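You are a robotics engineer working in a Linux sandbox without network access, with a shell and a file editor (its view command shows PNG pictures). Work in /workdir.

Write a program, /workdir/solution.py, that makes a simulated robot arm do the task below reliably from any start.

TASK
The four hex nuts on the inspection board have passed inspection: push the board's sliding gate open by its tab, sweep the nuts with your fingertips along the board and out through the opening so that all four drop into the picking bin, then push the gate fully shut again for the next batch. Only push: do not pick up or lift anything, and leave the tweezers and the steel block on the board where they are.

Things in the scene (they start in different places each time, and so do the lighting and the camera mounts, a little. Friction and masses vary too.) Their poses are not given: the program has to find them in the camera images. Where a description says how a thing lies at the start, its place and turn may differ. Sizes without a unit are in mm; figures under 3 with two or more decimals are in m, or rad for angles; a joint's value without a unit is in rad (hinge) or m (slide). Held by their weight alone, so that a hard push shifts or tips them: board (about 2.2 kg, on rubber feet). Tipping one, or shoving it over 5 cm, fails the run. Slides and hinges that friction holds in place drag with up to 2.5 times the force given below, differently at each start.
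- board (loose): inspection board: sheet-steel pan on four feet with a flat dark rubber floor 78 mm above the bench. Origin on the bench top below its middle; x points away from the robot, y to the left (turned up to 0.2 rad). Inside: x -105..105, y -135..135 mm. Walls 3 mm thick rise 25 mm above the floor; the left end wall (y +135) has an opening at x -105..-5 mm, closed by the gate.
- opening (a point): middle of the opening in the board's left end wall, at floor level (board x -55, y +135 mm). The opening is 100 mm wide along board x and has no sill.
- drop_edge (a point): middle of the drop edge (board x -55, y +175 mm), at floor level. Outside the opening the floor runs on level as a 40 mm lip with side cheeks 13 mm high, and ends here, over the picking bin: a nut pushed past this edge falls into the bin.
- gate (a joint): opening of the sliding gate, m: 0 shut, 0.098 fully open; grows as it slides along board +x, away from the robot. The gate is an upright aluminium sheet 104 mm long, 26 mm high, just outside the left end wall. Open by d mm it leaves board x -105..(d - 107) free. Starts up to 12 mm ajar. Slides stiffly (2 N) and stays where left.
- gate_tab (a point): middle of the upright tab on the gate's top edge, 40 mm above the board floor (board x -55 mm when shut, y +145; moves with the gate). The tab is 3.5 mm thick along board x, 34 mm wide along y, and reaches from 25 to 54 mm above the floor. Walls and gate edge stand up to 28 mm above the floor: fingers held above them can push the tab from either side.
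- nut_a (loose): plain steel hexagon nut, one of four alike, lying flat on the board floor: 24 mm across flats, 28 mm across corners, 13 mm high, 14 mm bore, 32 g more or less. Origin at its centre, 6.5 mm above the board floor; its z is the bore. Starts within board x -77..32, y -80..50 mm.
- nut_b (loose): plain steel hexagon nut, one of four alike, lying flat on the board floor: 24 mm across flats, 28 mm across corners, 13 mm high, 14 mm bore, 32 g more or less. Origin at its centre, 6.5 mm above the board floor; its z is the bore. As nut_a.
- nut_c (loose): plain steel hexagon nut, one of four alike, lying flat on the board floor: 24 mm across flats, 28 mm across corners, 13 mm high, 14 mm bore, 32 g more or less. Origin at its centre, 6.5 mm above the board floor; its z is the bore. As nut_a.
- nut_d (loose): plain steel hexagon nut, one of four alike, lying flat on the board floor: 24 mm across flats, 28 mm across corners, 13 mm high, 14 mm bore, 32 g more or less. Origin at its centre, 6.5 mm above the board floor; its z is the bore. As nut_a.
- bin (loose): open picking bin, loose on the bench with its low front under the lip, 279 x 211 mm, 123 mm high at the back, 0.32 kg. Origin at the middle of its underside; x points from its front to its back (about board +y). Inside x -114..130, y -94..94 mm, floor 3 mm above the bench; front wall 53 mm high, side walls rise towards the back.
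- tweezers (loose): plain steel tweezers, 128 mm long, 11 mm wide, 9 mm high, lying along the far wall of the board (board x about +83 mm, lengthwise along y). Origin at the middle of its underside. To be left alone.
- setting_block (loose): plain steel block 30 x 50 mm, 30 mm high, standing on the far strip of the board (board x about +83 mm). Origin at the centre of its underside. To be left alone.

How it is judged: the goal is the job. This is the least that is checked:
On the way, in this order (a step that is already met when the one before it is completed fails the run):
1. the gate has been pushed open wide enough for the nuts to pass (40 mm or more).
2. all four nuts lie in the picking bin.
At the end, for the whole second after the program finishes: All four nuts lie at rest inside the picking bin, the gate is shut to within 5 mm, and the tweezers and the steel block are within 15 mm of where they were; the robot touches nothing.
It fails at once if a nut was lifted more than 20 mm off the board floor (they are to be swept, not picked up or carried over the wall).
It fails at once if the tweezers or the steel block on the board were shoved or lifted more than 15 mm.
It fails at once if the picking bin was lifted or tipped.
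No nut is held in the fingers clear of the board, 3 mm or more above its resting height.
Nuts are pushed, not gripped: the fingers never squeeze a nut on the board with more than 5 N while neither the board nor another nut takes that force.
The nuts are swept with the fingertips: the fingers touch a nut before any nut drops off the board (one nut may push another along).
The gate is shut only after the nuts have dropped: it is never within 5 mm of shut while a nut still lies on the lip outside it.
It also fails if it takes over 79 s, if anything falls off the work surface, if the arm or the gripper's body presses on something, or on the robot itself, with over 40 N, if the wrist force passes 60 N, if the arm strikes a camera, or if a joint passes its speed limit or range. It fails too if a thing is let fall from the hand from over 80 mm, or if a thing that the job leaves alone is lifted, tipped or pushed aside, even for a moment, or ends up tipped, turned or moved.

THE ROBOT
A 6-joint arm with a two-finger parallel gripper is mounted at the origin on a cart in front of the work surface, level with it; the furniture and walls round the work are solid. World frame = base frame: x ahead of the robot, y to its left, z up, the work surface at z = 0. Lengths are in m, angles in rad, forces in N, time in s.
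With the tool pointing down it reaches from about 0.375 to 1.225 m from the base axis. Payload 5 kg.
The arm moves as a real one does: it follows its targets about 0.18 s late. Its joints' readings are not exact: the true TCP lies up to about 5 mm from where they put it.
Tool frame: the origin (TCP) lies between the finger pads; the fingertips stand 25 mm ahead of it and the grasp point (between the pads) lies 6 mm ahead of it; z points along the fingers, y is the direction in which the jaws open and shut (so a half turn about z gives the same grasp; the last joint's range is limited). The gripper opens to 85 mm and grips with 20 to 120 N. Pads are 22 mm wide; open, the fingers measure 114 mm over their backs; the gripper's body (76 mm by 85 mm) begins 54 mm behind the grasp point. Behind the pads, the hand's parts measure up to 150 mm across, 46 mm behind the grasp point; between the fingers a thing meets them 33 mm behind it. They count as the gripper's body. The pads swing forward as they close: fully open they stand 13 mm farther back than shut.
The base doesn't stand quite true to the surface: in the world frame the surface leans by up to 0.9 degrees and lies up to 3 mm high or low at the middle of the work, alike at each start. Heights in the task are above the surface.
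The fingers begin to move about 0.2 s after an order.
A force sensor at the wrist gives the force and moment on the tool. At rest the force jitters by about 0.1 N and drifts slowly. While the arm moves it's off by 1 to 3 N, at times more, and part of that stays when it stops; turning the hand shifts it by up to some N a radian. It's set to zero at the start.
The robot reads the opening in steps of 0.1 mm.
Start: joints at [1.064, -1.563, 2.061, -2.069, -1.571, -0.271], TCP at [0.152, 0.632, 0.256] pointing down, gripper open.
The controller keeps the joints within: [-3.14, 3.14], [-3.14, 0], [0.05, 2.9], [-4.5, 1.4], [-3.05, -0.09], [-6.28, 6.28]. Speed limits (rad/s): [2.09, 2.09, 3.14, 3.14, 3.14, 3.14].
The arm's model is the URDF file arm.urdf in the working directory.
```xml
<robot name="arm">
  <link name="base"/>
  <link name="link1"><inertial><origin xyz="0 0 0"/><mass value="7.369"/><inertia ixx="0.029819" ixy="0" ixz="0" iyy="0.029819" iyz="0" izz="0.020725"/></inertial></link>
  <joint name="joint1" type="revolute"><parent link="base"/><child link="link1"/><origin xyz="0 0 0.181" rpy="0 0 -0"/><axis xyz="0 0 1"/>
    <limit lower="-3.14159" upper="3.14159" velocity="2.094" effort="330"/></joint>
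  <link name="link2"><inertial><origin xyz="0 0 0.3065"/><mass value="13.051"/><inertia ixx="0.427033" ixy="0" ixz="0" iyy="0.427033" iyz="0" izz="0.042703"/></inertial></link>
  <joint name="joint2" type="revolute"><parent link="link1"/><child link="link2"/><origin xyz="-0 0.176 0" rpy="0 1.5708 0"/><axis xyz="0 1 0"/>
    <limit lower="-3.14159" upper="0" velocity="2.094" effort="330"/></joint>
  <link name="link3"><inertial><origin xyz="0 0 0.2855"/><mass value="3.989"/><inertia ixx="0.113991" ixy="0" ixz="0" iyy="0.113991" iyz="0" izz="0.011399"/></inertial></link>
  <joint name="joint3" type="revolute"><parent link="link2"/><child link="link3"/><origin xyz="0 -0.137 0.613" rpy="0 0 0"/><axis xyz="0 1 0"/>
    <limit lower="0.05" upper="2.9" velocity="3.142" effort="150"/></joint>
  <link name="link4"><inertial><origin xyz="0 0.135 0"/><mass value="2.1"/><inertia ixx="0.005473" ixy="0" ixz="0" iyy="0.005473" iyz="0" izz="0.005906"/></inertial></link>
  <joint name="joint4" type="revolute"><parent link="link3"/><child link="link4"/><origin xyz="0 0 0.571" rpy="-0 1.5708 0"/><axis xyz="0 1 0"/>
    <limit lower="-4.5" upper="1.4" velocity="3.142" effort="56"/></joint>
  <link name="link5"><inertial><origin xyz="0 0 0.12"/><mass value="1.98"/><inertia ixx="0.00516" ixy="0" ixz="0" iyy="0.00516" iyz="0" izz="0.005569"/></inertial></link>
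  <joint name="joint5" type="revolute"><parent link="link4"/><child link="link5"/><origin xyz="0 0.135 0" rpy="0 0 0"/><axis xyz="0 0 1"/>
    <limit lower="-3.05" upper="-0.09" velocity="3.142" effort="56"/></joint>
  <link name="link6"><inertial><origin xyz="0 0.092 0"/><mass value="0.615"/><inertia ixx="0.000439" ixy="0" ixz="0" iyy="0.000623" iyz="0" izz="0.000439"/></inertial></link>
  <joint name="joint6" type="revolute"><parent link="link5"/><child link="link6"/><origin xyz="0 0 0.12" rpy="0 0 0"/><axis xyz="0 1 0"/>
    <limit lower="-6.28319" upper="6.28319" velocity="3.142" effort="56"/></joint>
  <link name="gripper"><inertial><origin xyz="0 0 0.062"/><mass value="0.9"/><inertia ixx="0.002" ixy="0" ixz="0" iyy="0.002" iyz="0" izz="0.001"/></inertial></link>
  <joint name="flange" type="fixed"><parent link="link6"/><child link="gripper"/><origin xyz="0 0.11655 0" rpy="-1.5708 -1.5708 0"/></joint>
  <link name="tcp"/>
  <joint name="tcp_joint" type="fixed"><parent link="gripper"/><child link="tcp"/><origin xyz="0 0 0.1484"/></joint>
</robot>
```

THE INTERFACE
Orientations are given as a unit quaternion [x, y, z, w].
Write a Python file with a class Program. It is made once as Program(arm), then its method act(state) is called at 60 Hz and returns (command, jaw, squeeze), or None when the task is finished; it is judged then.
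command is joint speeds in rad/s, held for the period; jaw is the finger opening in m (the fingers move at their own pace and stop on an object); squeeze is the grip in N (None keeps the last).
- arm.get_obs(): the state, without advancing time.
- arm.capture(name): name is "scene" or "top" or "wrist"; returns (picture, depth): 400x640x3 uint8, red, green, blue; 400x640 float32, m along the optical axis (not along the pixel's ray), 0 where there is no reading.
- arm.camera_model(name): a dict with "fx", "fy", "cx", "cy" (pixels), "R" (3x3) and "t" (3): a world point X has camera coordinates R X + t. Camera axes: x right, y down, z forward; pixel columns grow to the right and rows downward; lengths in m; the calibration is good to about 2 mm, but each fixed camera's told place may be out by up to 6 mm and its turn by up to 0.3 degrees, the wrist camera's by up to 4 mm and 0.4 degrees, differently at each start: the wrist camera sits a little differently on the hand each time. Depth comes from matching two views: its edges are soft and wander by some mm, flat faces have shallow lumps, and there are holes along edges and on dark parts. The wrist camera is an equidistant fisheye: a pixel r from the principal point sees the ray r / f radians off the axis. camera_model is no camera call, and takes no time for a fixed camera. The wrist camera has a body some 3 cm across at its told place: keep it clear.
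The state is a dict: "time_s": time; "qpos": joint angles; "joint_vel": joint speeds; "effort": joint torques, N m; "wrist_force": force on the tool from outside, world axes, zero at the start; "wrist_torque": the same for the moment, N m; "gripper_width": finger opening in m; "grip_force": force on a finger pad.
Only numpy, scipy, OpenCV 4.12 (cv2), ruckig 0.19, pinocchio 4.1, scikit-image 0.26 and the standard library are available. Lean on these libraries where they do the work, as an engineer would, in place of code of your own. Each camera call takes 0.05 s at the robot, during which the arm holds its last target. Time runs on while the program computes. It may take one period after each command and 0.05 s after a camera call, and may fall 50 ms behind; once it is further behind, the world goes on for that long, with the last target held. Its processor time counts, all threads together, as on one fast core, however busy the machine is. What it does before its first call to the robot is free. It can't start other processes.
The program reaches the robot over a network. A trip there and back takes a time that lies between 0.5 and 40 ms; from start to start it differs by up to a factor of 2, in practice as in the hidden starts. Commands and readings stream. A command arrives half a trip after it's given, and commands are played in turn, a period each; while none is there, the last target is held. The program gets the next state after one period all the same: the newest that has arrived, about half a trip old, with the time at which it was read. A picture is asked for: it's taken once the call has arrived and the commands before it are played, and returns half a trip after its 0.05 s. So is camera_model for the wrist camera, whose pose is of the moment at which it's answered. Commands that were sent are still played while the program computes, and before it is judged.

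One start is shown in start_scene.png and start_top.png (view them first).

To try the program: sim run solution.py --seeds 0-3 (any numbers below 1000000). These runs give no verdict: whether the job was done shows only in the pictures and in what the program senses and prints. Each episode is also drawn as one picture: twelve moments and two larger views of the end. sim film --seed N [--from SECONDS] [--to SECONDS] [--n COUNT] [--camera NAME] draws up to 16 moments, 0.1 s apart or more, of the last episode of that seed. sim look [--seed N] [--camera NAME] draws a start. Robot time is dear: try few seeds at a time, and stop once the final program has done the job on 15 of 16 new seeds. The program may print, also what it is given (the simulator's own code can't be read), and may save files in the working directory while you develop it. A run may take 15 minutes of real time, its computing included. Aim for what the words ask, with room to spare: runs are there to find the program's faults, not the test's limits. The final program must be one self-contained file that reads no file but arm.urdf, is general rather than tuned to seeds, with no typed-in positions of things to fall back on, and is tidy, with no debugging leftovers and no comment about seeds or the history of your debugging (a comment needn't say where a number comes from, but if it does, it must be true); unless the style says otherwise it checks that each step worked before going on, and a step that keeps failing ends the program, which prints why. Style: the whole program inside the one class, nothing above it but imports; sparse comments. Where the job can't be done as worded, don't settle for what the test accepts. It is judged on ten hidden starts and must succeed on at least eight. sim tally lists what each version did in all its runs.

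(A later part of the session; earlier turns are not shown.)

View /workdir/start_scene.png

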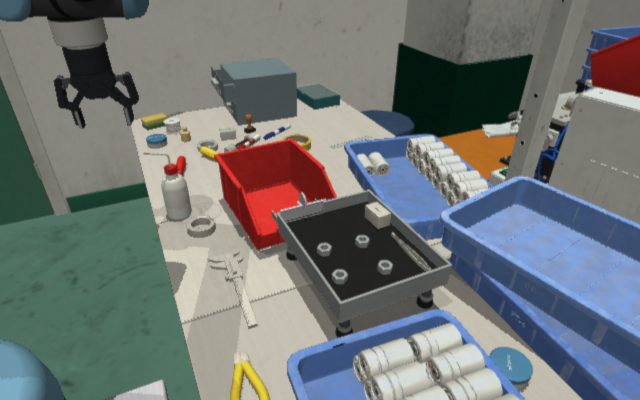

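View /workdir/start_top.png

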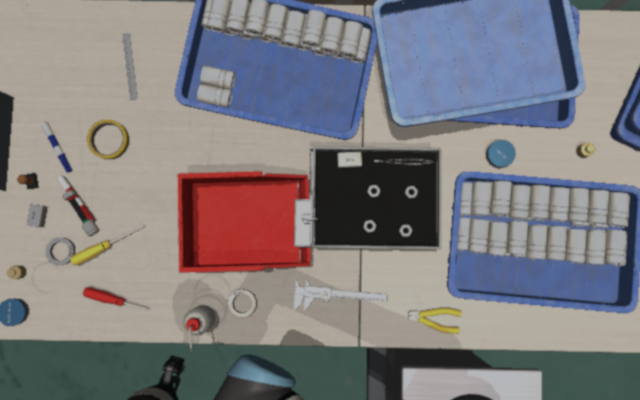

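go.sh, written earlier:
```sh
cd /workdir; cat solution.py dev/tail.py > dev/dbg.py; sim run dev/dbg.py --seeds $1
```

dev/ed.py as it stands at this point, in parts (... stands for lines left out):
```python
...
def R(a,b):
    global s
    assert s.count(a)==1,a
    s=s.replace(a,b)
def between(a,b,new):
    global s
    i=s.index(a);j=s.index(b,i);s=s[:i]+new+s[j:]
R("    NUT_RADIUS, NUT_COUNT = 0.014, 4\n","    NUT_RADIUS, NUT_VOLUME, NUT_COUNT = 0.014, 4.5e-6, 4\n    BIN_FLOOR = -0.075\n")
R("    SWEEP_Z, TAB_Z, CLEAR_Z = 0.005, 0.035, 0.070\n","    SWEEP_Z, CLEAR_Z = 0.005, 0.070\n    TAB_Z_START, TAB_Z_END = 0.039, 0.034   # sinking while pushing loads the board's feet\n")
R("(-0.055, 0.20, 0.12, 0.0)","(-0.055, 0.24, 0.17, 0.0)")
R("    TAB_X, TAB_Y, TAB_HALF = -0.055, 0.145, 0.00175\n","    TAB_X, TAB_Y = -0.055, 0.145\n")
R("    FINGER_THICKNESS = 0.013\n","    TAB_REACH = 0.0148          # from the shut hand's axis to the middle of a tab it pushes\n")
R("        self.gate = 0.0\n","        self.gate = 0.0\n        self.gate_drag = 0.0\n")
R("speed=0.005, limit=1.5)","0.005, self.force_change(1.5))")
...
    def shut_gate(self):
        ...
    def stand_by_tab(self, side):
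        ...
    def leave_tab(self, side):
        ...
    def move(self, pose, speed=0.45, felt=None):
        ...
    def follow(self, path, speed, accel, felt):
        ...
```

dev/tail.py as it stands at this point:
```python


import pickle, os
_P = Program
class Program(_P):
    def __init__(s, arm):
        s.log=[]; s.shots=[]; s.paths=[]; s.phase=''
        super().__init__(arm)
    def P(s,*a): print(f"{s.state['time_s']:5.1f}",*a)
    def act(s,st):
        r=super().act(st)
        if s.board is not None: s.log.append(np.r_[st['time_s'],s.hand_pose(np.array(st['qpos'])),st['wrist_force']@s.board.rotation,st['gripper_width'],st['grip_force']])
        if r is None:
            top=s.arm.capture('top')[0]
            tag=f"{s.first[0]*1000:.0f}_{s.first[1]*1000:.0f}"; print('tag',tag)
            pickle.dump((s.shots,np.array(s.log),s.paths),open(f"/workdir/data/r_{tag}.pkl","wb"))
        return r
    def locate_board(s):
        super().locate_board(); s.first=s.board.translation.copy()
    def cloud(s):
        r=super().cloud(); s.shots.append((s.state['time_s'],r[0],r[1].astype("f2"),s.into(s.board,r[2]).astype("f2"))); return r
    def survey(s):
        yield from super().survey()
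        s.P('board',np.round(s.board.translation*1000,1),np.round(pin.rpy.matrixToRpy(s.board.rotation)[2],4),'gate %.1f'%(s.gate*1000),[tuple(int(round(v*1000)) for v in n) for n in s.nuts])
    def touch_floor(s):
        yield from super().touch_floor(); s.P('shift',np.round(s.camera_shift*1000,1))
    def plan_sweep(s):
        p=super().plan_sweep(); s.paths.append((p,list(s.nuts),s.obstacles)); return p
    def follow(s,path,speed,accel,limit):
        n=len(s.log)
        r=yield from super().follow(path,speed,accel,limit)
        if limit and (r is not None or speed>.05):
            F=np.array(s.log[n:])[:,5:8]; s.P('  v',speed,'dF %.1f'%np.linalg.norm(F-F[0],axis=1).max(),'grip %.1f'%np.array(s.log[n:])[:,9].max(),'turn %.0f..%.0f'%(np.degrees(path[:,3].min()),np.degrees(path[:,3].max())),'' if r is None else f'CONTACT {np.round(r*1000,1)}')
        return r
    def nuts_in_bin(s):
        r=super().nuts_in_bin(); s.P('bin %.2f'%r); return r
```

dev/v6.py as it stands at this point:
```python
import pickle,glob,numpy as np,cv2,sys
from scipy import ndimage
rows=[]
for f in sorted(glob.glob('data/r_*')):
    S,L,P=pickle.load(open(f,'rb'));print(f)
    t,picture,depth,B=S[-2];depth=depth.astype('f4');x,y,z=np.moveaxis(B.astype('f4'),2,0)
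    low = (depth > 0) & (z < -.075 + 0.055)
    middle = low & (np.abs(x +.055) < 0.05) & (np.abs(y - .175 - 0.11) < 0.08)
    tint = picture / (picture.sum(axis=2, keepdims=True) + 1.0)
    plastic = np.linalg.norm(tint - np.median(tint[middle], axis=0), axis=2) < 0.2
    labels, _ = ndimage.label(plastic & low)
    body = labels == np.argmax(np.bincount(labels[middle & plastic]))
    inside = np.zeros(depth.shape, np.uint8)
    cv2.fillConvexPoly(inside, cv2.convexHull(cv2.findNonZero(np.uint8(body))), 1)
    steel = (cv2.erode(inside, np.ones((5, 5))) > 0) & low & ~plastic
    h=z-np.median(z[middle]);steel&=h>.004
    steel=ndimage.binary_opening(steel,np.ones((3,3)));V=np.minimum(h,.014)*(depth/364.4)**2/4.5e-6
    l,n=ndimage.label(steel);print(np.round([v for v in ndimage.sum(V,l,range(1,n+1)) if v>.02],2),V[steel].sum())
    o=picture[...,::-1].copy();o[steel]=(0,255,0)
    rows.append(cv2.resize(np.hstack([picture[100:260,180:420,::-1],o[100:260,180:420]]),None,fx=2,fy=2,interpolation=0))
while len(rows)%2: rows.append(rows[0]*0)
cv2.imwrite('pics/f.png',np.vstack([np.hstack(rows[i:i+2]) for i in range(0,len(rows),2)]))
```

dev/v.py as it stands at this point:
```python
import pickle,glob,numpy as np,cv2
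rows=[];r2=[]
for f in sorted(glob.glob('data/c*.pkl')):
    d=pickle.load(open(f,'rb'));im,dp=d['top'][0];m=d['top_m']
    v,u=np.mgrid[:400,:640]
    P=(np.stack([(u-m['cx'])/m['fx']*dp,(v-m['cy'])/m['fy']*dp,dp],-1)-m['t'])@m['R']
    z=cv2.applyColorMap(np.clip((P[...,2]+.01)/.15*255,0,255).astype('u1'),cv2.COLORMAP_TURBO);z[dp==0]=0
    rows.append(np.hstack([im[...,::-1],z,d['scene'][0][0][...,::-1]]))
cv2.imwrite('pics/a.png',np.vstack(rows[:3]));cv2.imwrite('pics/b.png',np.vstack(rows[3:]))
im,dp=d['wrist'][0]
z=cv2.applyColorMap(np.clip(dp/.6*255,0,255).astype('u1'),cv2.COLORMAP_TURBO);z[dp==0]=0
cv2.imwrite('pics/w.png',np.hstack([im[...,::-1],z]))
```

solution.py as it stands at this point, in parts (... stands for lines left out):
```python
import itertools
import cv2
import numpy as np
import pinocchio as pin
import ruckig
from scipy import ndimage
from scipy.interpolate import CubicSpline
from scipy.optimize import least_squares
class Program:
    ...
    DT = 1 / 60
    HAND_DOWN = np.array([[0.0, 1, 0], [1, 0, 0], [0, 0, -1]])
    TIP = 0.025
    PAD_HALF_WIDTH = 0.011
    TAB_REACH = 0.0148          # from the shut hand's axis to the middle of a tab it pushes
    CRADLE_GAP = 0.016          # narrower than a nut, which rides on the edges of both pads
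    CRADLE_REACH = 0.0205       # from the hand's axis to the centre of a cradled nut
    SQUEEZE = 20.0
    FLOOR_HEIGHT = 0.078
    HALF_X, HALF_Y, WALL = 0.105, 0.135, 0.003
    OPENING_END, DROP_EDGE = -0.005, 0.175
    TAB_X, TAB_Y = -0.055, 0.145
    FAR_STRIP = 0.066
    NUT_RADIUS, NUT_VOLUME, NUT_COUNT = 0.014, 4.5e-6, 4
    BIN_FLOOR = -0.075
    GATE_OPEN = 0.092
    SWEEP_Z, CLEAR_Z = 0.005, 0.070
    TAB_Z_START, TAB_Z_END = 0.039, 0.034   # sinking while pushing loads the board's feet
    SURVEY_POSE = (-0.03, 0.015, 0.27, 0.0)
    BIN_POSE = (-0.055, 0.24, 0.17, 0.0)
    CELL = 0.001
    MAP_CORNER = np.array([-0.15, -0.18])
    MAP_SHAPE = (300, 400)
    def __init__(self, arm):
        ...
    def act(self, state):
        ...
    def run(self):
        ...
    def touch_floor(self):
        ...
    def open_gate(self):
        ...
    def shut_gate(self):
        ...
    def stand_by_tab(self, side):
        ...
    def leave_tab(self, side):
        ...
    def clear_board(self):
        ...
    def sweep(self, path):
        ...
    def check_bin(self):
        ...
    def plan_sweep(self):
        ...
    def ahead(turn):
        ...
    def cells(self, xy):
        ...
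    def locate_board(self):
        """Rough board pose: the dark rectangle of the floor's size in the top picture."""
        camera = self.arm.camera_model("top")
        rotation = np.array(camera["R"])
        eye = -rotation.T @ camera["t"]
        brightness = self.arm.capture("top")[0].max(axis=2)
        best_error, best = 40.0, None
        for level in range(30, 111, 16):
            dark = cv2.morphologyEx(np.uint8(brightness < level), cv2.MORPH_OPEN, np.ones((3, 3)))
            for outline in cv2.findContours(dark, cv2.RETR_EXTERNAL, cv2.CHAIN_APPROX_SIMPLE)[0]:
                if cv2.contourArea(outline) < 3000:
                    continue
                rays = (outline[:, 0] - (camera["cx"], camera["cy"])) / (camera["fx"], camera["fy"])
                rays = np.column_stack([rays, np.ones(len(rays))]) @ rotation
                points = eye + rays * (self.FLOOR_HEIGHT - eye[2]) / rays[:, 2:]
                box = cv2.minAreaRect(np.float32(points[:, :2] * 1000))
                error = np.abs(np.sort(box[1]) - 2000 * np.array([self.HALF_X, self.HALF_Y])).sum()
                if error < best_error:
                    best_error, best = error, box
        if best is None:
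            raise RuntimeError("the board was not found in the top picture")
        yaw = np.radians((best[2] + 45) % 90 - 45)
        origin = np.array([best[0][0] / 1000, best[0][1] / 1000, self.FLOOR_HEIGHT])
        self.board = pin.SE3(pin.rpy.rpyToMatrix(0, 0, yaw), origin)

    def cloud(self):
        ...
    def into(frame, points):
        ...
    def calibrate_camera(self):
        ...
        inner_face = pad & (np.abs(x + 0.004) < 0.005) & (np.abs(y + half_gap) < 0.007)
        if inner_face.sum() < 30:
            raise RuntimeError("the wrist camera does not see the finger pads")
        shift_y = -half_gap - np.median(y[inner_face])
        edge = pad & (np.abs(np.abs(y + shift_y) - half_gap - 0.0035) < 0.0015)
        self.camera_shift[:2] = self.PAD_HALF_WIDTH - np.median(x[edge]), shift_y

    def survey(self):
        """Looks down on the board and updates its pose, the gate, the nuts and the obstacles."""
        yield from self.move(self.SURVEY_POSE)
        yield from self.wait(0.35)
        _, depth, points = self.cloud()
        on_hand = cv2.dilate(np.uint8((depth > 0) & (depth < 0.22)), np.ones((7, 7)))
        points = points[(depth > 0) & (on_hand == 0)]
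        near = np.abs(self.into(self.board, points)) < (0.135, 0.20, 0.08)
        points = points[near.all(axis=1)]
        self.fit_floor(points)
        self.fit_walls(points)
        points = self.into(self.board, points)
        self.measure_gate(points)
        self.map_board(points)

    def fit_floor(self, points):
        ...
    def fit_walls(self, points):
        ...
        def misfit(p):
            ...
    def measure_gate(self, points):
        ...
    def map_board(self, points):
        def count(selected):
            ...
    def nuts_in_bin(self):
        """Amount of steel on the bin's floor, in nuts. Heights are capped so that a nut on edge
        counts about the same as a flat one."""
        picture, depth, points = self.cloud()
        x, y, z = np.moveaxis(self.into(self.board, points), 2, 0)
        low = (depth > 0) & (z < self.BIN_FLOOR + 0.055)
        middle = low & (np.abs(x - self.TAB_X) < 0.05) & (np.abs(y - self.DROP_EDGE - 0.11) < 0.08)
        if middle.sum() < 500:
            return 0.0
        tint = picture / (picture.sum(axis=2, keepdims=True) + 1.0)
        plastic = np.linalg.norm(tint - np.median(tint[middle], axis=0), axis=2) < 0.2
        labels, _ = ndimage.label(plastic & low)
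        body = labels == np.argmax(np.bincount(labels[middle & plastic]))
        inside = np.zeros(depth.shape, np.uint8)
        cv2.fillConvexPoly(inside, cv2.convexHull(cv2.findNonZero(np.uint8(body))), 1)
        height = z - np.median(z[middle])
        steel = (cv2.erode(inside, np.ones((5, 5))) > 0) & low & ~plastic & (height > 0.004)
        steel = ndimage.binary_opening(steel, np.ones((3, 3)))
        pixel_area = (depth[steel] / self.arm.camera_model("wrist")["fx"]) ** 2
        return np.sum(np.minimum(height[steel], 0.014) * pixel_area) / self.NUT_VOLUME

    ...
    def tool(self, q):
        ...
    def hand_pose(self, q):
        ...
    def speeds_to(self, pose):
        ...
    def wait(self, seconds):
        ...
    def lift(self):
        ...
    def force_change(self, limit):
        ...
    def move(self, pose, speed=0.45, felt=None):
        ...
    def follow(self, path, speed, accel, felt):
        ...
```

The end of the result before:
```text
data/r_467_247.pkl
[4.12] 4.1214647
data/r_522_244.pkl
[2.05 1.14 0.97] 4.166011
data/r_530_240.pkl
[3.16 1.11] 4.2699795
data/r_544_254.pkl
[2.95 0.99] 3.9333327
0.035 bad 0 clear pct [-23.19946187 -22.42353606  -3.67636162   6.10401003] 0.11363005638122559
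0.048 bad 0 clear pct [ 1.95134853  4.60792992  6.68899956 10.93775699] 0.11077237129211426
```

```bash
cd /workdir; rm data/r_*; sh dev/go.sh 5-8 | grep -v " v 0.0[68] .*[0-9] $"; sim film --seed 5 --from 21.5 --to 25.5 --n 16 --camera wrist
cat > dev/v7.py <<'E'
import pickle,glob,numpy as np
for f in sorted(glob.glob('data/r_*')):
    S,L,P=pickle.load(open(f,'rb'));o=[]
    for t,im,dp,B in (S[2],S[-1]):
        x,y,z=(B.astype('f4')[dp>.25]*1000).T
        b=(x>55)&(x<99)&(abs(y)<125)&(z>27)&(z<33); tw=(x>70)&(x<95)&(abs(y)<125)&(z>4)&(z<10)&(abs(y-y[b].mean())>38)
        o.append([x[b].mean(),y[b].mean(),x[tw].mean(),y[tw].mean()])
    k=L[:,3]<.007;k&=L[:,0]>10
    print(f,np.round(o[0]),np.round(np.diff(o,axis=0),1),'sweep F',np.ptp(L[k,5:8],axis=0).round(1),'grip',L[k,9].max().round(2))
E
python3 dev/v7.py
```

```text
seed 5: ran (54.05 s, 0.65 s of it while the program computed)
  peaks (forces smoothed over 0.04 s; joint_speed as a share of its limit): {'wrist_N': 8.78, 'joint_speed': 0.39}
  printed:
      2.5 board [558.6 230.7  82.3] -0.1093 gate 1.6 [(10, -55), (-61, -65), (-45, 33), (22, 32)]
      5.9   v 0.005 dF 11.1 grip 4.9 turn 0..0 CONTACT [-70.  100.    2.5  -0. ]
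      6.3 shift [-1.6 -1.5 -2.5]
     11.3 board [558.7 230.3  84.9] -0.1061 gate 93.1 [(9, -55), (-61, -65), (-45, 33), (22, 32)]
     18.6 board [558.8 230.7  84.9] -0.1088 gate 92.8 [(9, -55), (-61, -65), (22, 31)]
     26.7 board [558.8 230.6  84.8] -0.1096 gate 92.0 [(-62, -65), (10, -55)]
     35.3 board [558.7 230.4  84.9] -0.1091 gate 92.7 [(-61, -65)]
     43.9 board [558.8 230.5  84.9] -0.1079 gate 92.7 []
     45.4 bin 3.97
     50.5   v 0.005 dF 3.2 grip 3.9 turn -0..0 CONTACT [-41.  145.2  34.   -0.2]
     52.6 board [558.8 230.6  84.9] -0.1083 gate 1.0 []
    Done: nuts in the bin, gate at 1.0 mm.
    tag 558_230
seed 6: ran (55.04 s, 0.63 s of it while the program computed)
  peaks (forces smoothed over 0.04 s; joint_speed as a share of its limit): {'wrist_N': 11.81, 'joint_speed': 0.41}
  printed:
      2.4 board [491.4 245.6  88.4] -0.0717 gate 12.9 [(-70, -60), (5, -76), (-73, 2), (22, 29)]
      6.9   v 0.005 dF 14.3 grip 6.4 turn 0..0 CONTACT [-70.  100.   -3.4   0. ]
      7.4 shift [ 1.  -2.   3.4]
     12.1 board [491.4 245.1  85.2] -0.0701 gate 91.1 [(5, -75), (-73, 2), (-70, -60), (23, 30)]
     20.3 board [491.4 245.5  85.2] -0.0734 gate 90.7 [(-70, -60), (5, -76), (-73, 2)]
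     29.2 board [491.5 244.9  85.2] -0.0706 gate 90.6 [(-71, -60), (-74, 2)]
     36.9 board [491.4 245.   85.2] -0.0699 gate 91.0 [(-70, -60)]
     45.3 board [491.3 245.5  85.1] -0.0718 gate 91.0 []
     46.8 bin 4.32
     51.5   v 0.005 dF 3.6 grip 3.8 turn 0..0 CONTACT [-3.920e+01  1.452e+02  3.410e+01 -1.000e-01]
     53.6 board [491.3 245.6  85.2] -0.0733 gate 1.0 []
    Done: nuts in the bin, gate at 1.0 mm.
    tag 493_243
seed 7: ran (54.43 s, 0.68 s of it while the program computed)
  peaks (forces smoothed over 0.04 s; joint_speed as a share of its limit): {'wrist_N': 10.57, 'joint_speed': 0.39}
  printed:
      2.3 board [490.  275.2  86.6] -0.1251 gate 4.1 [(-51, -66), (10, 19), (7, -63), (-62, 14)]
      6.4   v 0.005 dF 13.2 grip 5.8 turn 0..0 CONTACT [-70.  100.   -0.9   0. ]
      6.9 shift [1.3 0.5 0.9]
     11.7 board [489.9 274.5  85.8] -0.122 gate 92.1 [(-51, -65), (10, 20), (6, -62), (-63, 15)]
     19.3 board [489.9 274.2  85.8] -0.1214 gate 92.4 [(-52, -65), (10, 20), (6, -62)]
     27.1 board [490.  274.2  85.8] -0.1214 gate 92.3 [(-51, -65), (6, -62)]
     35.7 board [490.  274.4  85.8] -0.1227 gate 92.2 [(6, -62)]
     44.4 board [490.1 274.7  85.8] -0.1249 gate 91.8 []
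     45.9 bin 3.68
     50.9   v 0.005 dF 3.1 grip 3.4 turn 0..0 CONTACT [-4.050e+01  1.452e+02  3.390e+01 -1.000e-01]
     53.0 board [489.9 274.7  85.8] -0.1206 gate 1.1 []
    Done: nuts in the bin, gate at 1.1 mm.
    tag 491_275
seed 8: ran (54.96 s, 0.66 s of it while the program computed)
  peaks (forces smoothed over 0.04 s; joint_speed as a share of its limit): {'wrist_N': 10.17, 'joint_speed': 0.38}
  printed:
      2.5 board [534.6 262.6  87.7] 0.0672 gate 11.8 [(5, -70), (-57, -65), (-62, 12), (4, 29)]
      6.9   v 0.005 dF 12.0 grip 5.6 turn 0..0 CONTACT [-70.  100.   -2.5   0. ]
      7.3 shift [1.9 0.7 2.5]
     12.1 board [534.8 261.9  85.4] 0.0669 gate 92.6 [(-58, -64), (5, -70), (-62, 13), (5, 30)]
     19.6 board [534.5 262.4  85.4] 0.0654 gate 92.5 [(-57, -65), (6, -70), (5, 29)]
     27.4 board [534.6 262.3  85.3] 0.0658 gate 92.5 [(-57, -65), (6, -70)]
     35.9 board [534.6 262.7  85.3] 0.066 gate 92.6 [(6, -70)]
     44.7 board [534.6 262.3  85.3] 0.0642 gate 92.6 []
     46.2 bin 3.96
     51.5   v 0.005 dF 3.0 grip 3.2 turn 0..0 CONTACT [-4.150e+01  1.451e+02  3.380e+01 -1.000e-01]
     53.5 board [534.6 262.5  85.3] 0.0657 gate 0.8 []
    Done: nuts in the bin, gate at 0.8 mm.
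    tag 533_261
seed 5 drawn, picture: /workdir/pics/film_20_5.png
seed 6 drawn, picture: /workdir/pics/film_20_6.png
seed 7 drawn, picture: /workdir/pics/film_20_7.png
seed 8 drawn, picture: /workdir/pics/film_20_8.png
4 run
picture: /workdir/pics/part_0_5.png
data/r_491_275.pkl [ 82.  61.  84. -63.] [[ 0.1  0.4 -0.1  1.5]] sweep F [1.9 2.1 2.7] grip 0.17
data/r_493_243.pkl [ 82.  62.  84. -61.] [[0.  0.  0.2 0.9]] sweep F [2.5 2.3 2.3] grip 0.16
data/r_533_261.pkl [ 82.  62.  82. -57.] [[ 0.1  0.8  0.3 -1.9]] sweep F [2.8 2.1 2.3] grip 0.19
data/r_558_230.pkl [ 80.  63.  86. -62.] [[ 0.  -0.5 -0.3 -1.8]] sweep F [2.5 2.5 2.3] grip 0.25
```

View /workdir/pics/part_0_5.png

```bash
cd /workdir; python3 dev/v6.py; cat solution.py | sed -n 1,175p
```

View /workdir/pics/f.png

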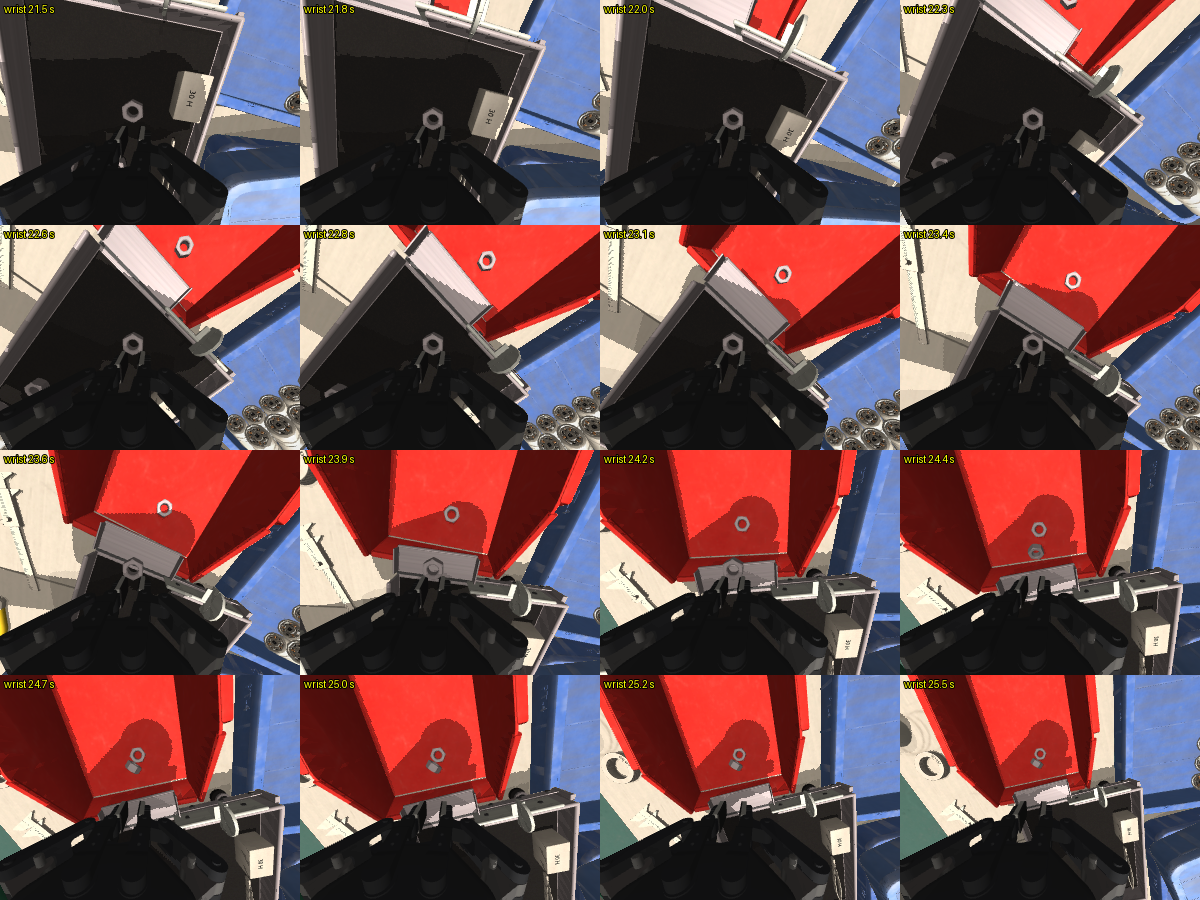

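```text
data/r_491_275.pkl
[0.93 2.75] 3.6810582
data/r_493_243.pkl
[2.15 2.17] 4.318902
data/r_533_261.pkl
[1.95 0.98 1.03] 3.9540656
data/r_558_230.pkl
[3.   0.97] 3.967911
import itertools

import cv2
import numpy as np
import pinocchio as pin
import ruckig
from scipy import ndimage
from scipy.interpolate import CubicSpline
from scipy.optimize import least_squares


class Program:
    """Opens the gate, sweeps the nuts into the bin one at a time and shuts the gate.

    A hand pose is (x, y, z, turn) in the board frame: the point between the fingertips, with z
    above the board floor, and the turn of the camera side of the hand away from board +y.
    """

    DT = 1 / 60
    HAND_DOWN = np.array([[0.0, 1, 0], [1, 0, 0], [0, 0, -1]])
    TIP = 0.025
    PAD_HALF_WIDTH = 0.011
    TAB_REACH = 0.0148          # from the shut hand's axis to the middle of a tab it pushes
    CRADLE_GAP = 0.016          # narrower than a nut, which rides on the edges of both pads
    CRADLE_REACH = 0.0205       # from the hand's axis to the centre of a cradled nut
    SQUEEZE = 20.0

    FLOOR_HEIGHT = 0.078
    HALF_X, HALF_Y, WALL = 0.105, 0.135, 0.003
    OPENING_END, DROP_EDGE = -0.005, 0.175
    TAB_X, TAB_Y = -0.055, 0.145
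    FAR_STRIP = 0.066
    NUT_RADIUS, NUT_VOLUME, NUT_COUNT = 0.014, 4.5e-6, 4
    BIN_FLOOR = -0.075

    GATE_OPEN = 0.092
    SWEEP_Z, CLEAR_Z = 0.005, 0.070
    TAB_Z_START, TAB_Z_END = 0.039, 0.034   # sinking while pushing loads the board's feet
    SURVEY_POSE = (-0.03, 0.015, 0.27, 0.0)
    BIN_POSE = (-0.055, 0.24, 0.17, 0.0)

    CELL = 0.001
    MAP_CORNER = np.array([-0.15, -0.18])
    MAP_SHAPE = (300, 400)

    def __init__(self, arm):
        self.arm = arm
        self.model = pin.buildModelFromUrdf("arm.urdf")
        self.data = self.model.createData()
        self.tcp = self.model.getFrameId("tcp")
        self.state = arm.get_obs()
        self.q = np.array(self.state["qpos"])
        self.jaw = self.CRADLE_GAP
        self.board = None
        self.camera_shift = np.zeros(3)
        self.gate = 0.0
        self.gate_drag = 0.0
        self.nuts = []
        self.obstacles = None
        self.steps = self.run()

    def act(self, state):
        self.state = state
        speeds = next(self.steps, None)
        if speeds is None:
            return None
        speeds = speeds / max(1.0, np.max(np.abs(speeds) / (0.8 * self.model.velocityLimit)))
        self.q = self.q + speeds * self.DT
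        return speeds, self.jaw, self.SQUEEZE

    # The job

    def run(self):
        try:
            self.locate_board()
            yield from self.move(self.SURVEY_POSE)
            yield from self.calibrate_camera()
            yield from self.survey()
            if len(self.nuts) != self.NUT_COUNT:
                raise RuntimeError(f"{len(self.nuts)} nuts seen on the board")
            yield from self.touch_floor()
            yield from self.open_gate()
            yield from self.clear_board()
            yield from self.check_bin()
            yield from self.shut_gate()
            print(f"Done: nuts in the bin, gate at {self.gate * 1000:.1f} mm.")
        except RuntimeError as error:
            print(f"Stopped: {error}.")
            if self.board is not None:
                yield from self.lift()
                yield from self.wait(0.4)

    def touch_floor(self):
        """Corrects the camera's height by one slow touch on the empty floor before the gate."""
        x, y = self.TAB_X - 0.015, self.HALF_Y - 0.035
        yield from self.move((x, y, self.CLEAR_Z, 0))
        yield from self.move((x, y, 0.008, 0), speed=0.15)
        yield from self.wait(0.3)
        contact = yield from self.move((x, y, -0.008, 0), 0.005, self.force_change(1.5))
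        if contact is None:
            raise RuntimeError("the board floor was not felt where it was seen")
        self.board.translation += self.board.rotation[:, 2] * contact[2]
        self.camera_shift[2] -= contact[2]
        yield from self.move((x, y, self.TAB_Z_START, 0), speed=0.15)

    def open_gate(self):
        end = (self.TAB_X + self.GATE_OPEN - self.TAB_REACH, self.TAB_Y, self.TAB_Z_END, 0)
        for _ in range(3):
            yield from self.stand_by_tab(-1)
            yield from self.move(end, 0.06, self.force_change(12.0))
            self.gate_drag = self.gate_drag or self.state["grip_force"]
            yield from self.wait(0.2)
            yield from self.leave_tab(-1)
            if self.gate > self.GATE_OPEN - 0.012:
                return
        raise RuntimeError(f"the gate opens only {self.gate * 1000:.0f} mm")

    def shut_gate(self):
        """The board slips at little more than the gate's drag, so the end stop is met at a creep
        and felt on the finger pads, which read more steadily than the wrist."""
        shut = self.TAB_X + self.TAB_REACH
        for _ in range(3):
            yield from self.stand_by_tab(1)
            almost = (shut + 0.006, self.TAB_Y, self.TAB_Z_END, 0)
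            yield from self.move(almost, 0.06, self.force_change(12.0))
            stop_force = max(self.gate_drag, self.state["grip_force"]) + 0.25
            yield from self.move((shut - 0.005, self.TAB_Y, self.TAB_Z_END - 0.001, 0), 0.005,
                                 lambda: self.state["grip_force"] > stop_force)
            yield from self.leave_tab(1)
            if self.gate < 0.0035:
                return
        raise RuntimeError(f"the gate stays {self.gate * 1000:.0f} mm open")

    def stand_by_tab(self, side):
        self.jaw = 0.0
        x = self.TAB_X + self.gate + side * (self.TAB_REACH + 0.010)
        if self.hand_pose(self.q)[2] > self.CLEAR_Z:
            yield from self.move((x, self.TAB_Y, self.CLEAR_Z, 0))
        yield from self.move((x, self.TAB_Y, self.TAB_Z_START, 0), speed=0.1)
        yield from self.wait(0.2)

    def leave_tab(self, side):
        yield from self.move(self.hand_pose(self.q) + (side * 0.006, 0, 0, 0), speed=0.06)
        yield from self.lift()
        self.jaw = self.CRADLE_GAP
        yield from self.survey()

    def clear_board(self):
        for _ in range(self.NUT_COUNT + 3):
            yield from self.sweep(self.plan_sweep())
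            yield from self.survey()
            if not self.nuts:
                return
        raise RuntimeError(f"{len(self.nuts)} nut(s) will not leave the board")

    def sweep(self, path):
        x, y, _, turn = path[0]
        yield from self.move((x, y, self.CLEAR_Z, turn))
        yield from self.move((x, y, 0.017, turn), speed=0.15)
        yield from self.wait(0.1)
        contact = yield from self.move(path[0], 0.018, self.force_change(4.0))
        if contact is None:
            yield from self.follow(path, 0.08, 0.15, self.force_change(6.0))
        self.jaw = self.CRADLE_GAP + 0.004
        yield from self.wait(0.2)
        yield from self.lift()
        self.jaw = self.CRADLE_GAP

    def check_bin(self):
        for offset in (0.0, -0.04, 0.04):
            yield from self.move(np.add(self.BIN_POSE, (offset, 0, 0, 0)))
            yield from self.wait(0.4)
            amount = self.nuts_in_bin()
            if amount > self.NUT_COUNT - 0.6:
                return
```

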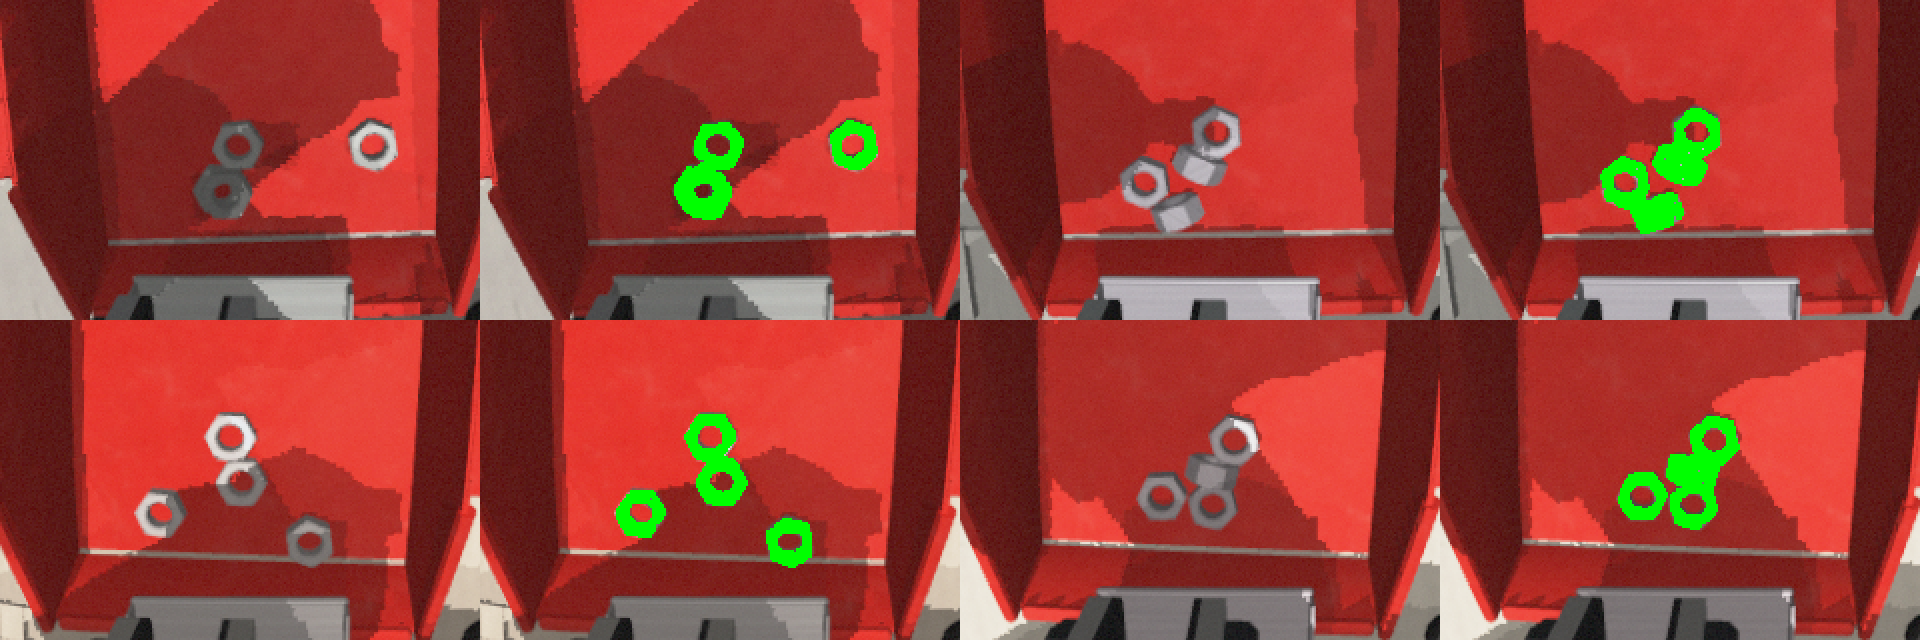

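```bash
cd /workdir; cat > dev/ed3.py <<'E'
exec(open('dev/ed.py').read().split('R("    NUT_RADIUS')[0])
R('''            yield from self.survey()
            if len(self.nuts) != self.NUT_COUNT:
                raise RuntimeError(f"{len(self.nuts)} nuts seen on the board")
''','''            yield from self.survey(expected_nuts=self.NUT_COUNT)
''')
R('''    def survey(self):
        """Looks down on the board and updates its pose, the gate, the nuts and the obstacles."""
        yield from self.move(self.SURVEY_POSE)
        yield from self.wait(0.35)
        _, depth''','''    def survey(self, expected_nuts=None):
        """Looks down on the board and updates its pose, the gate, the nuts and the obstacles."""
        for offset in (0.0, 0.025, -0.025):
            yield from self.move(np.add(self.SURVEY_POSE, (offset, 0, 0, 0)))
            yield from self.wait(0.35)
            try:
                self.read_board()
            except RuntimeError as error:
                trouble = str(error)
                continue
            if expected_nuts in (None, len(self.nuts)):
                return
            trouble = f"{len(self.nuts)} nuts seen on the board"
        raise RuntimeError(trouble)

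    def read_board(self):
        _, depth''')
R("self.force_change(1.5)","self.force_change(2.0)")
R("self.NUT_COUNT + 3","self.NUT_COUNT + 2")
R("(0.0, -0.04, 0.04)","(0.0, -0.06, 0.06)")
R('''            if amount > self.NUT_COUNT - 0.6:
''','''            if amount > self.NUT_COUNT - 0.7:
                print(f"The board is clear and the bin holds about {amount:.1f} nuts.")
''')
R('''print(f"Done: nuts in the bin, gate at {self.gate * 1000:.1f} mm.")''','''print(f"Done: the gate is shut (seen at {self.gate * 1000:.1f} mm).")''')
open('solution.py','w').write(s)
E
python3 dev/ed3.py; sim run solution.py --seeds 100-107
```

```text
seed 100: ran (54.16 s, 0.61 s of it while the program computed)
  peaks (forces smoothed over 0.04 s; joint_speed as a share of its limit): {'wrist_N': 9.13, 'joint_speed': 0.4}
  printed:
    The board is clear and the bin holds about 3.9 nuts.
    Done: the gate is shut (seen at 0.9 mm).
seed 101: ran (54.36 s, 0.6 s of it while the program computed)
  peaks (forces smoothed over 0.04 s; joint_speed as a share of its limit): {'wrist_N': 11.59, 'joint_speed': 0.39}
  printed:
    The board is clear and the bin holds about 4.0 nuts.
    Done: the gate is shut (seen at 0.1 mm).
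seed 102: ran (53.58 s, 0.61 s of it while the program computed)
  peaks (forces smoothed over 0.04 s; joint_speed as a share of its limit): {'wrist_N': 8.78, 'joint_speed': 0.4}
  printed:
    The board is clear and the bin holds about 4.6 nuts.
    Done: the gate is shut (seen at -0.5 mm).
seed 103: ran (53.93 s, 0.62 s of it while the program computed)
  peaks (forces smoothed over 0.04 s; joint_speed as a share of its limit): {'wrist_N': 10.2, 'joint_speed': 0.39}
  printed:
    The board is clear and the bin holds about 3.8 nuts.
    Done: the gate is shut (seen at 0.3 mm).
seed 104: ran (55.13 s, 0.6 s of it while the program computed)
  peaks (forces smoothed over 0.04 s; joint_speed as a share of its limit): {'wrist_N': 9.7, 'joint_speed': 0.38}
  printed:
    The board is clear and the bin holds about 4.2 nuts.
    Done: the gate is shut (seen at 1.1 mm).
seed 105: ran (54.08 s, 0.61 s of it while the program computed)
  peaks (forces smoothed over 0.04 s; joint_speed as a share of its limit): {'wrist_N': 11.09, 'joint_speed': 0.38}
  printed:
    The board is clear and the bin holds about 3.8 nuts.
    Done: the gate is shut (seen at 0.9 mm).
seed 106: ran (54.12 s, 0.54 s of it while the program computed)
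  peaks (forces smoothed over 0.04 s; joint_speed as a share of its limit): {'wrist_N': 9.63, 'joint_speed': 0.39}
  printed:
    The board is clear and the bin holds about 6.0 nuts.
    Done: the gate is shut (seen at 1.3 mm).
seed 107: ran (53.99 s, 0.6 s of it while the program computed)
  peaks (forces smoothed over 0.04 s; joint_speed as a share of its limit): {'wrist_N': 8.78, 'joint_speed': 0.38}
  printed:
    The board is clear and the bin holds about 4.0 nuts.
    Done: the gate is shut (seen at 0.4 mm).
seed 100 drawn, picture: /workdir/pics/film_28_100.png
seed 101 drawn, picture: /workdir/pics/film_28_101.png
seed 102 drawn, picture: /workdir/pics/film_28_102.png
seed 103 drawn, picture: /workdir/pics/film_28_103.png
seed 104 drawn, picture: /workdir/pics/film_28_104.png
seed 105 drawn, picture: /workdir/pics/film_28_105.png
seed 106 drawn, picture: /workdir/pics/film_28_106.png
seed 107 drawn, picture: /workdir/pics/film_28_107.png
8 run
```

```bash
cd /workdir; cat > dev/ends.py <<'E'
import cv2,sys,glob,numpy as np
o=[]
for f in sys.argv[1:]:
    im=cv2.imread(f);c=np.hstack([im[675:1000,130:480],im[750:1075,700:1080]]);cv2.putText(c,f[-7:-4],(5,20),0,.7,(0,255,255),2);o.append(c)
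cv2.imwrite('pics/ends.png',np.vstack([np.hstack(o[i:i+2]) for i in range(0,len(o),2)]))
E
python3 dev/ends.py pics/film_28_10?.png; rm data/r_*
sed -i 's/def survey(s):/def survey(s,**k):/;s/super().survey()/super().survey(**k)/' dev/tail.py; sh dev/go.sh 106 | tail -8;  sh dev/go.sh 102 | tail -8; sed -i 's/picture\[100:260,180:420,::-1\],o\[100:260,180:420\]/picture[...,::-1],o/;s/fx=2,fy=2/fx=.75,fy=.75/' dev/v6.py; python3 dev/v6.py
```

View /workdir/pics/ends.png

View /workdir/pics/f.png

```text
    The board is clear and the bin holds about 6.0 nuts.
     49.3   v 0.06 dF 3.9 grip 1.3 turn -0..0 
     50.8   v 0.005 dF 3.2 grip 2.8 turn 0..0 CONTACT [-3.960e+01  1.451e+02  3.390e+01 -1.000e-01]
     52.8 board [535.1 243.9  84.6] -0.0442 gate 0.8 []
    Done: the gate is shut (seen at 0.8 mm).
    tag 532_241
seed 106 drawn, picture: /workdir/pics/film_29_106.png
1 run
    The board is clear and the bin holds about 4.6 nuts.
     48.3   v 0.06 dF 6.8 grip 1.9 turn -0..0 
     50.1   v 0.005 dF 3.5 grip 3.4 turn -0..0 CONTACT [-4.150e+01  1.452e+02  3.380e+01 -1.000e-01]
     52.2 board [487.8 247.   85.5] -0.1046 gate -0.5 []
    Done: the gate is shut (seen at -0.5 mm).
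    tag 492_252
seed 102 drawn, picture: /workdir/pics/film_30_102.png
1 run
data/r_492_252.pkl
[1.04 1.06 2.48] 4.5745554
data/r_532_241.pkl
[3.34 0.95 1.68] 5.9725447
```

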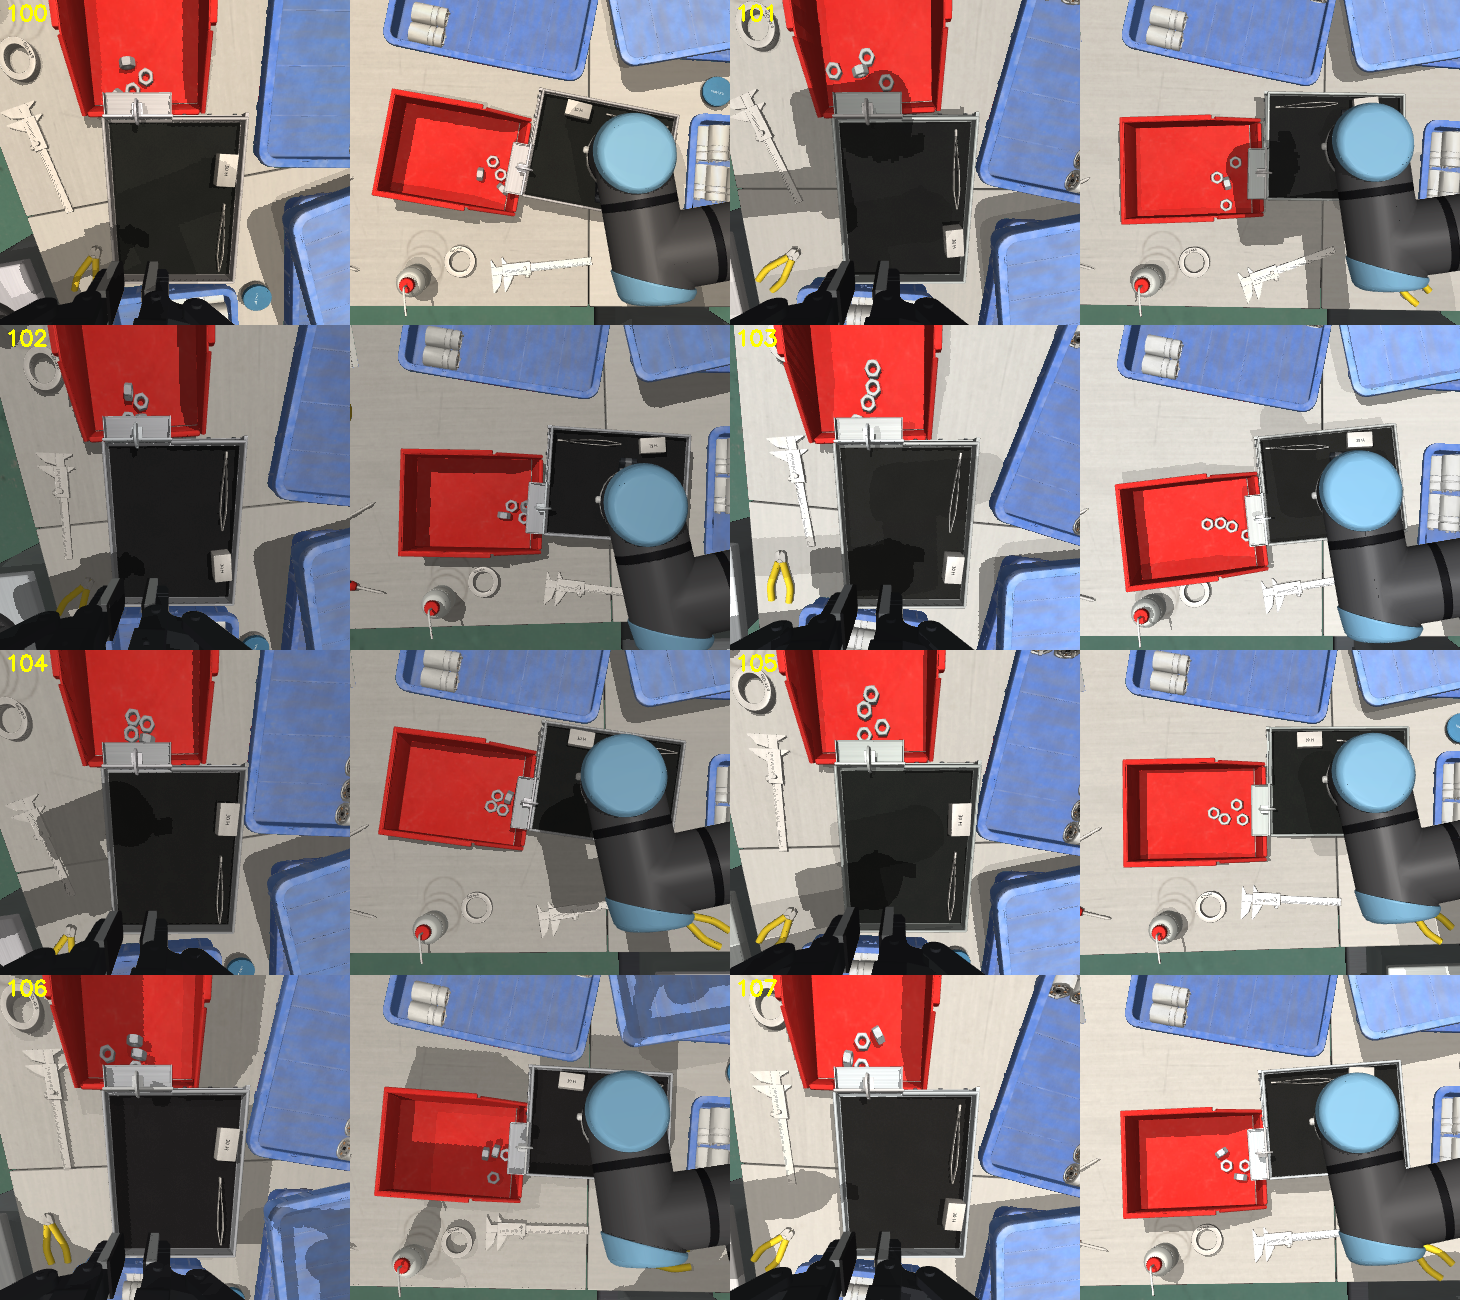

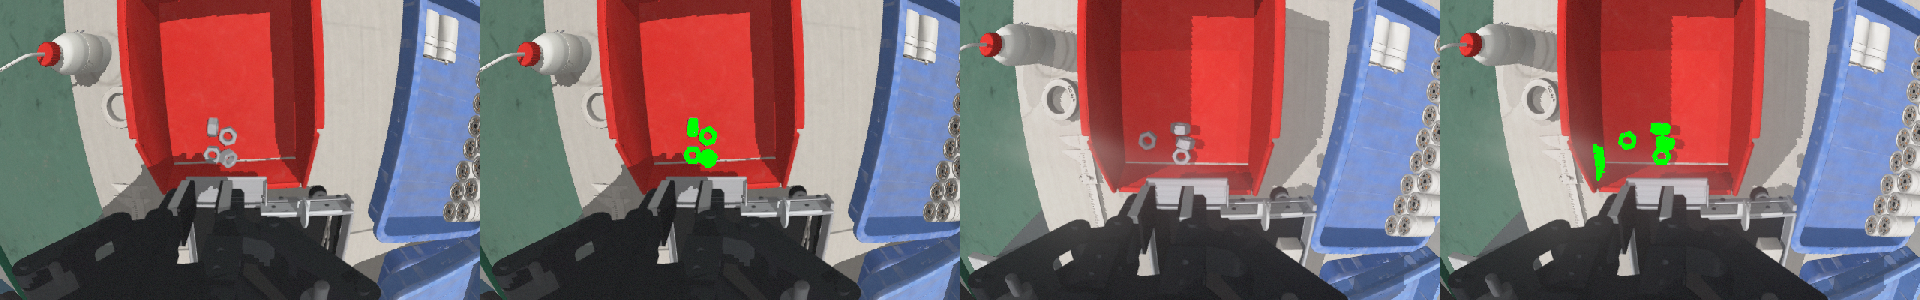

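```bash
cd /workdir; cat > dev/ed4.py <<'E'
exec(open('dev/ed.py').read().split('R("    NUT_RADIUS')[0])
R('''        steel = (cv2.erode(inside, np.ones((5, 5))) > 0) & low & ~plastic & (height > 0.004)
''','''        grey = np.linalg.norm(tint - 1 / 3, axis=2) < 0.11
        steel = (cv2.erode(inside, np.ones((5, 5))) > 0) & low & grey & (height > 0.004)
''')
R('''        brightness = self.arm.capture("top")[0].max(axis=2)
''','''        picture, depth = self.arm.capture("top")
        rows, columns = np.indices(depth.shape)
        rays = np.dstack([(columns - camera["cx"]) / camera["fx"],
                          (rows - camera["cy"]) / camera["fy"], np.ones(depth.shape)]) @ rotation
        brightness = picture.max(axis=2)
        brightness[eye[2] + rays[..., 2] * depth < self.FLOOR_HEIGHT / 2] = 255
''')
R("range(30, 111, 16)","range(30, 161, 13)")
R('''                rays = (outline[:, 0] - (camera["cx"], camera["cy"])) / (camera["fx"], camera["fy"])
                rays = np.column_stack([rays, np.ones(len(rays))]) @ rotation
                points = eye + rays * (self.FLOOR_HEIGHT - eye[2]) / rays[:, 2:]
''','''                edge = rays[outline[:, 0, 1], outline[:, 0, 0]]
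                points = eye + edge * (self.FLOOR_HEIGHT - eye[2]) / edge[:, 2:]
''')
R("the dark rectangle of","the dark, raised rectangle of")
open('solution.py','w').write(s)
E
cp solution.py dev/old.py; python3 dev/ed4.py
cat > dev/t2.py <<'E'
import sys,pickle,glob,numpy as np,pinocchio as pin;sys.path.insert(0,'.')
from solution import Program
import old
rng=np.random.default_rng(0);v,u=np.mgrid[:400,:640]
class A:
    def camera_model(s,n): return s.m
    def capture(s,n): return s.im,s.dp
for P in (old.Program,Program):
  E=[]
  for f in sorted(glob.glob('data/c*.pkl')):
    d=pickle.load(open(f,'rb'));a=A();a.m=d['top_m'];im,a.dp=d['top'][0];p=P.__new__(P);p.arm=a
    a.im=im;p.locate_board();ref=p.board.copy();print(np.round(ref.translation[:2]*1000,1),end='')
    for i in range(25):
        g=rng.uniform(.1,.35)*np.exp(-((u-rng.uniform(280,470))**2+(v-rng.uniform(120,280))**2)/2/rng.uniform(25,80)**2)[...,None]
        a.im=np.clip(im*rng.uniform(.7,1.3)*(1-g)+255*g,0,255).astype('u1')
        try: p.locate_board();D=ref.actInv(p.board);E.append((np.linalg.norm(D.translation)*1000,abs(pin.log3(D.rotation)[2])))
        except RuntimeError: E.append((99,1))
  print('\n',np.percentile(E,[50,95,100],axis=0).round(3).T)
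for f in sorted(glob.glob('data/r_*')):
    t,im,dp,B=pickle.load(open(f,'rb'))[0][-2];p=Program.__new__(Program);p.board=pin.SE3.Identity();p.arm=A();p.arm.m={'fx':364.4}
    p.cloud=lambda:(im,dp.astype('f4'),B.astype('f4'));print(f,p.nuts_in_bin())
E
python3 dev/t2.py
```

```text
[521.9 243.7][487. 266.][544.3 253.7][467. 247.][557.6 229.8][530.  239.9]
 [[3.940e-01 1.473e+00 3.164e+00]
 [1.000e-03 7.000e-03 8.000e-03]]
[522.  243.7][487.  265.9][544.4 253.8][467.1 247.1][557.6 230. ][530.  239.9]
 [[4.960e-01 1.441e+00 2.514e+00]
 [1.000e-03 4.000e-03 9.000e-03]]
data/r_492_252.pkl 4.445821499493044
data/r_532_241.pkl 4.171578571836495
```

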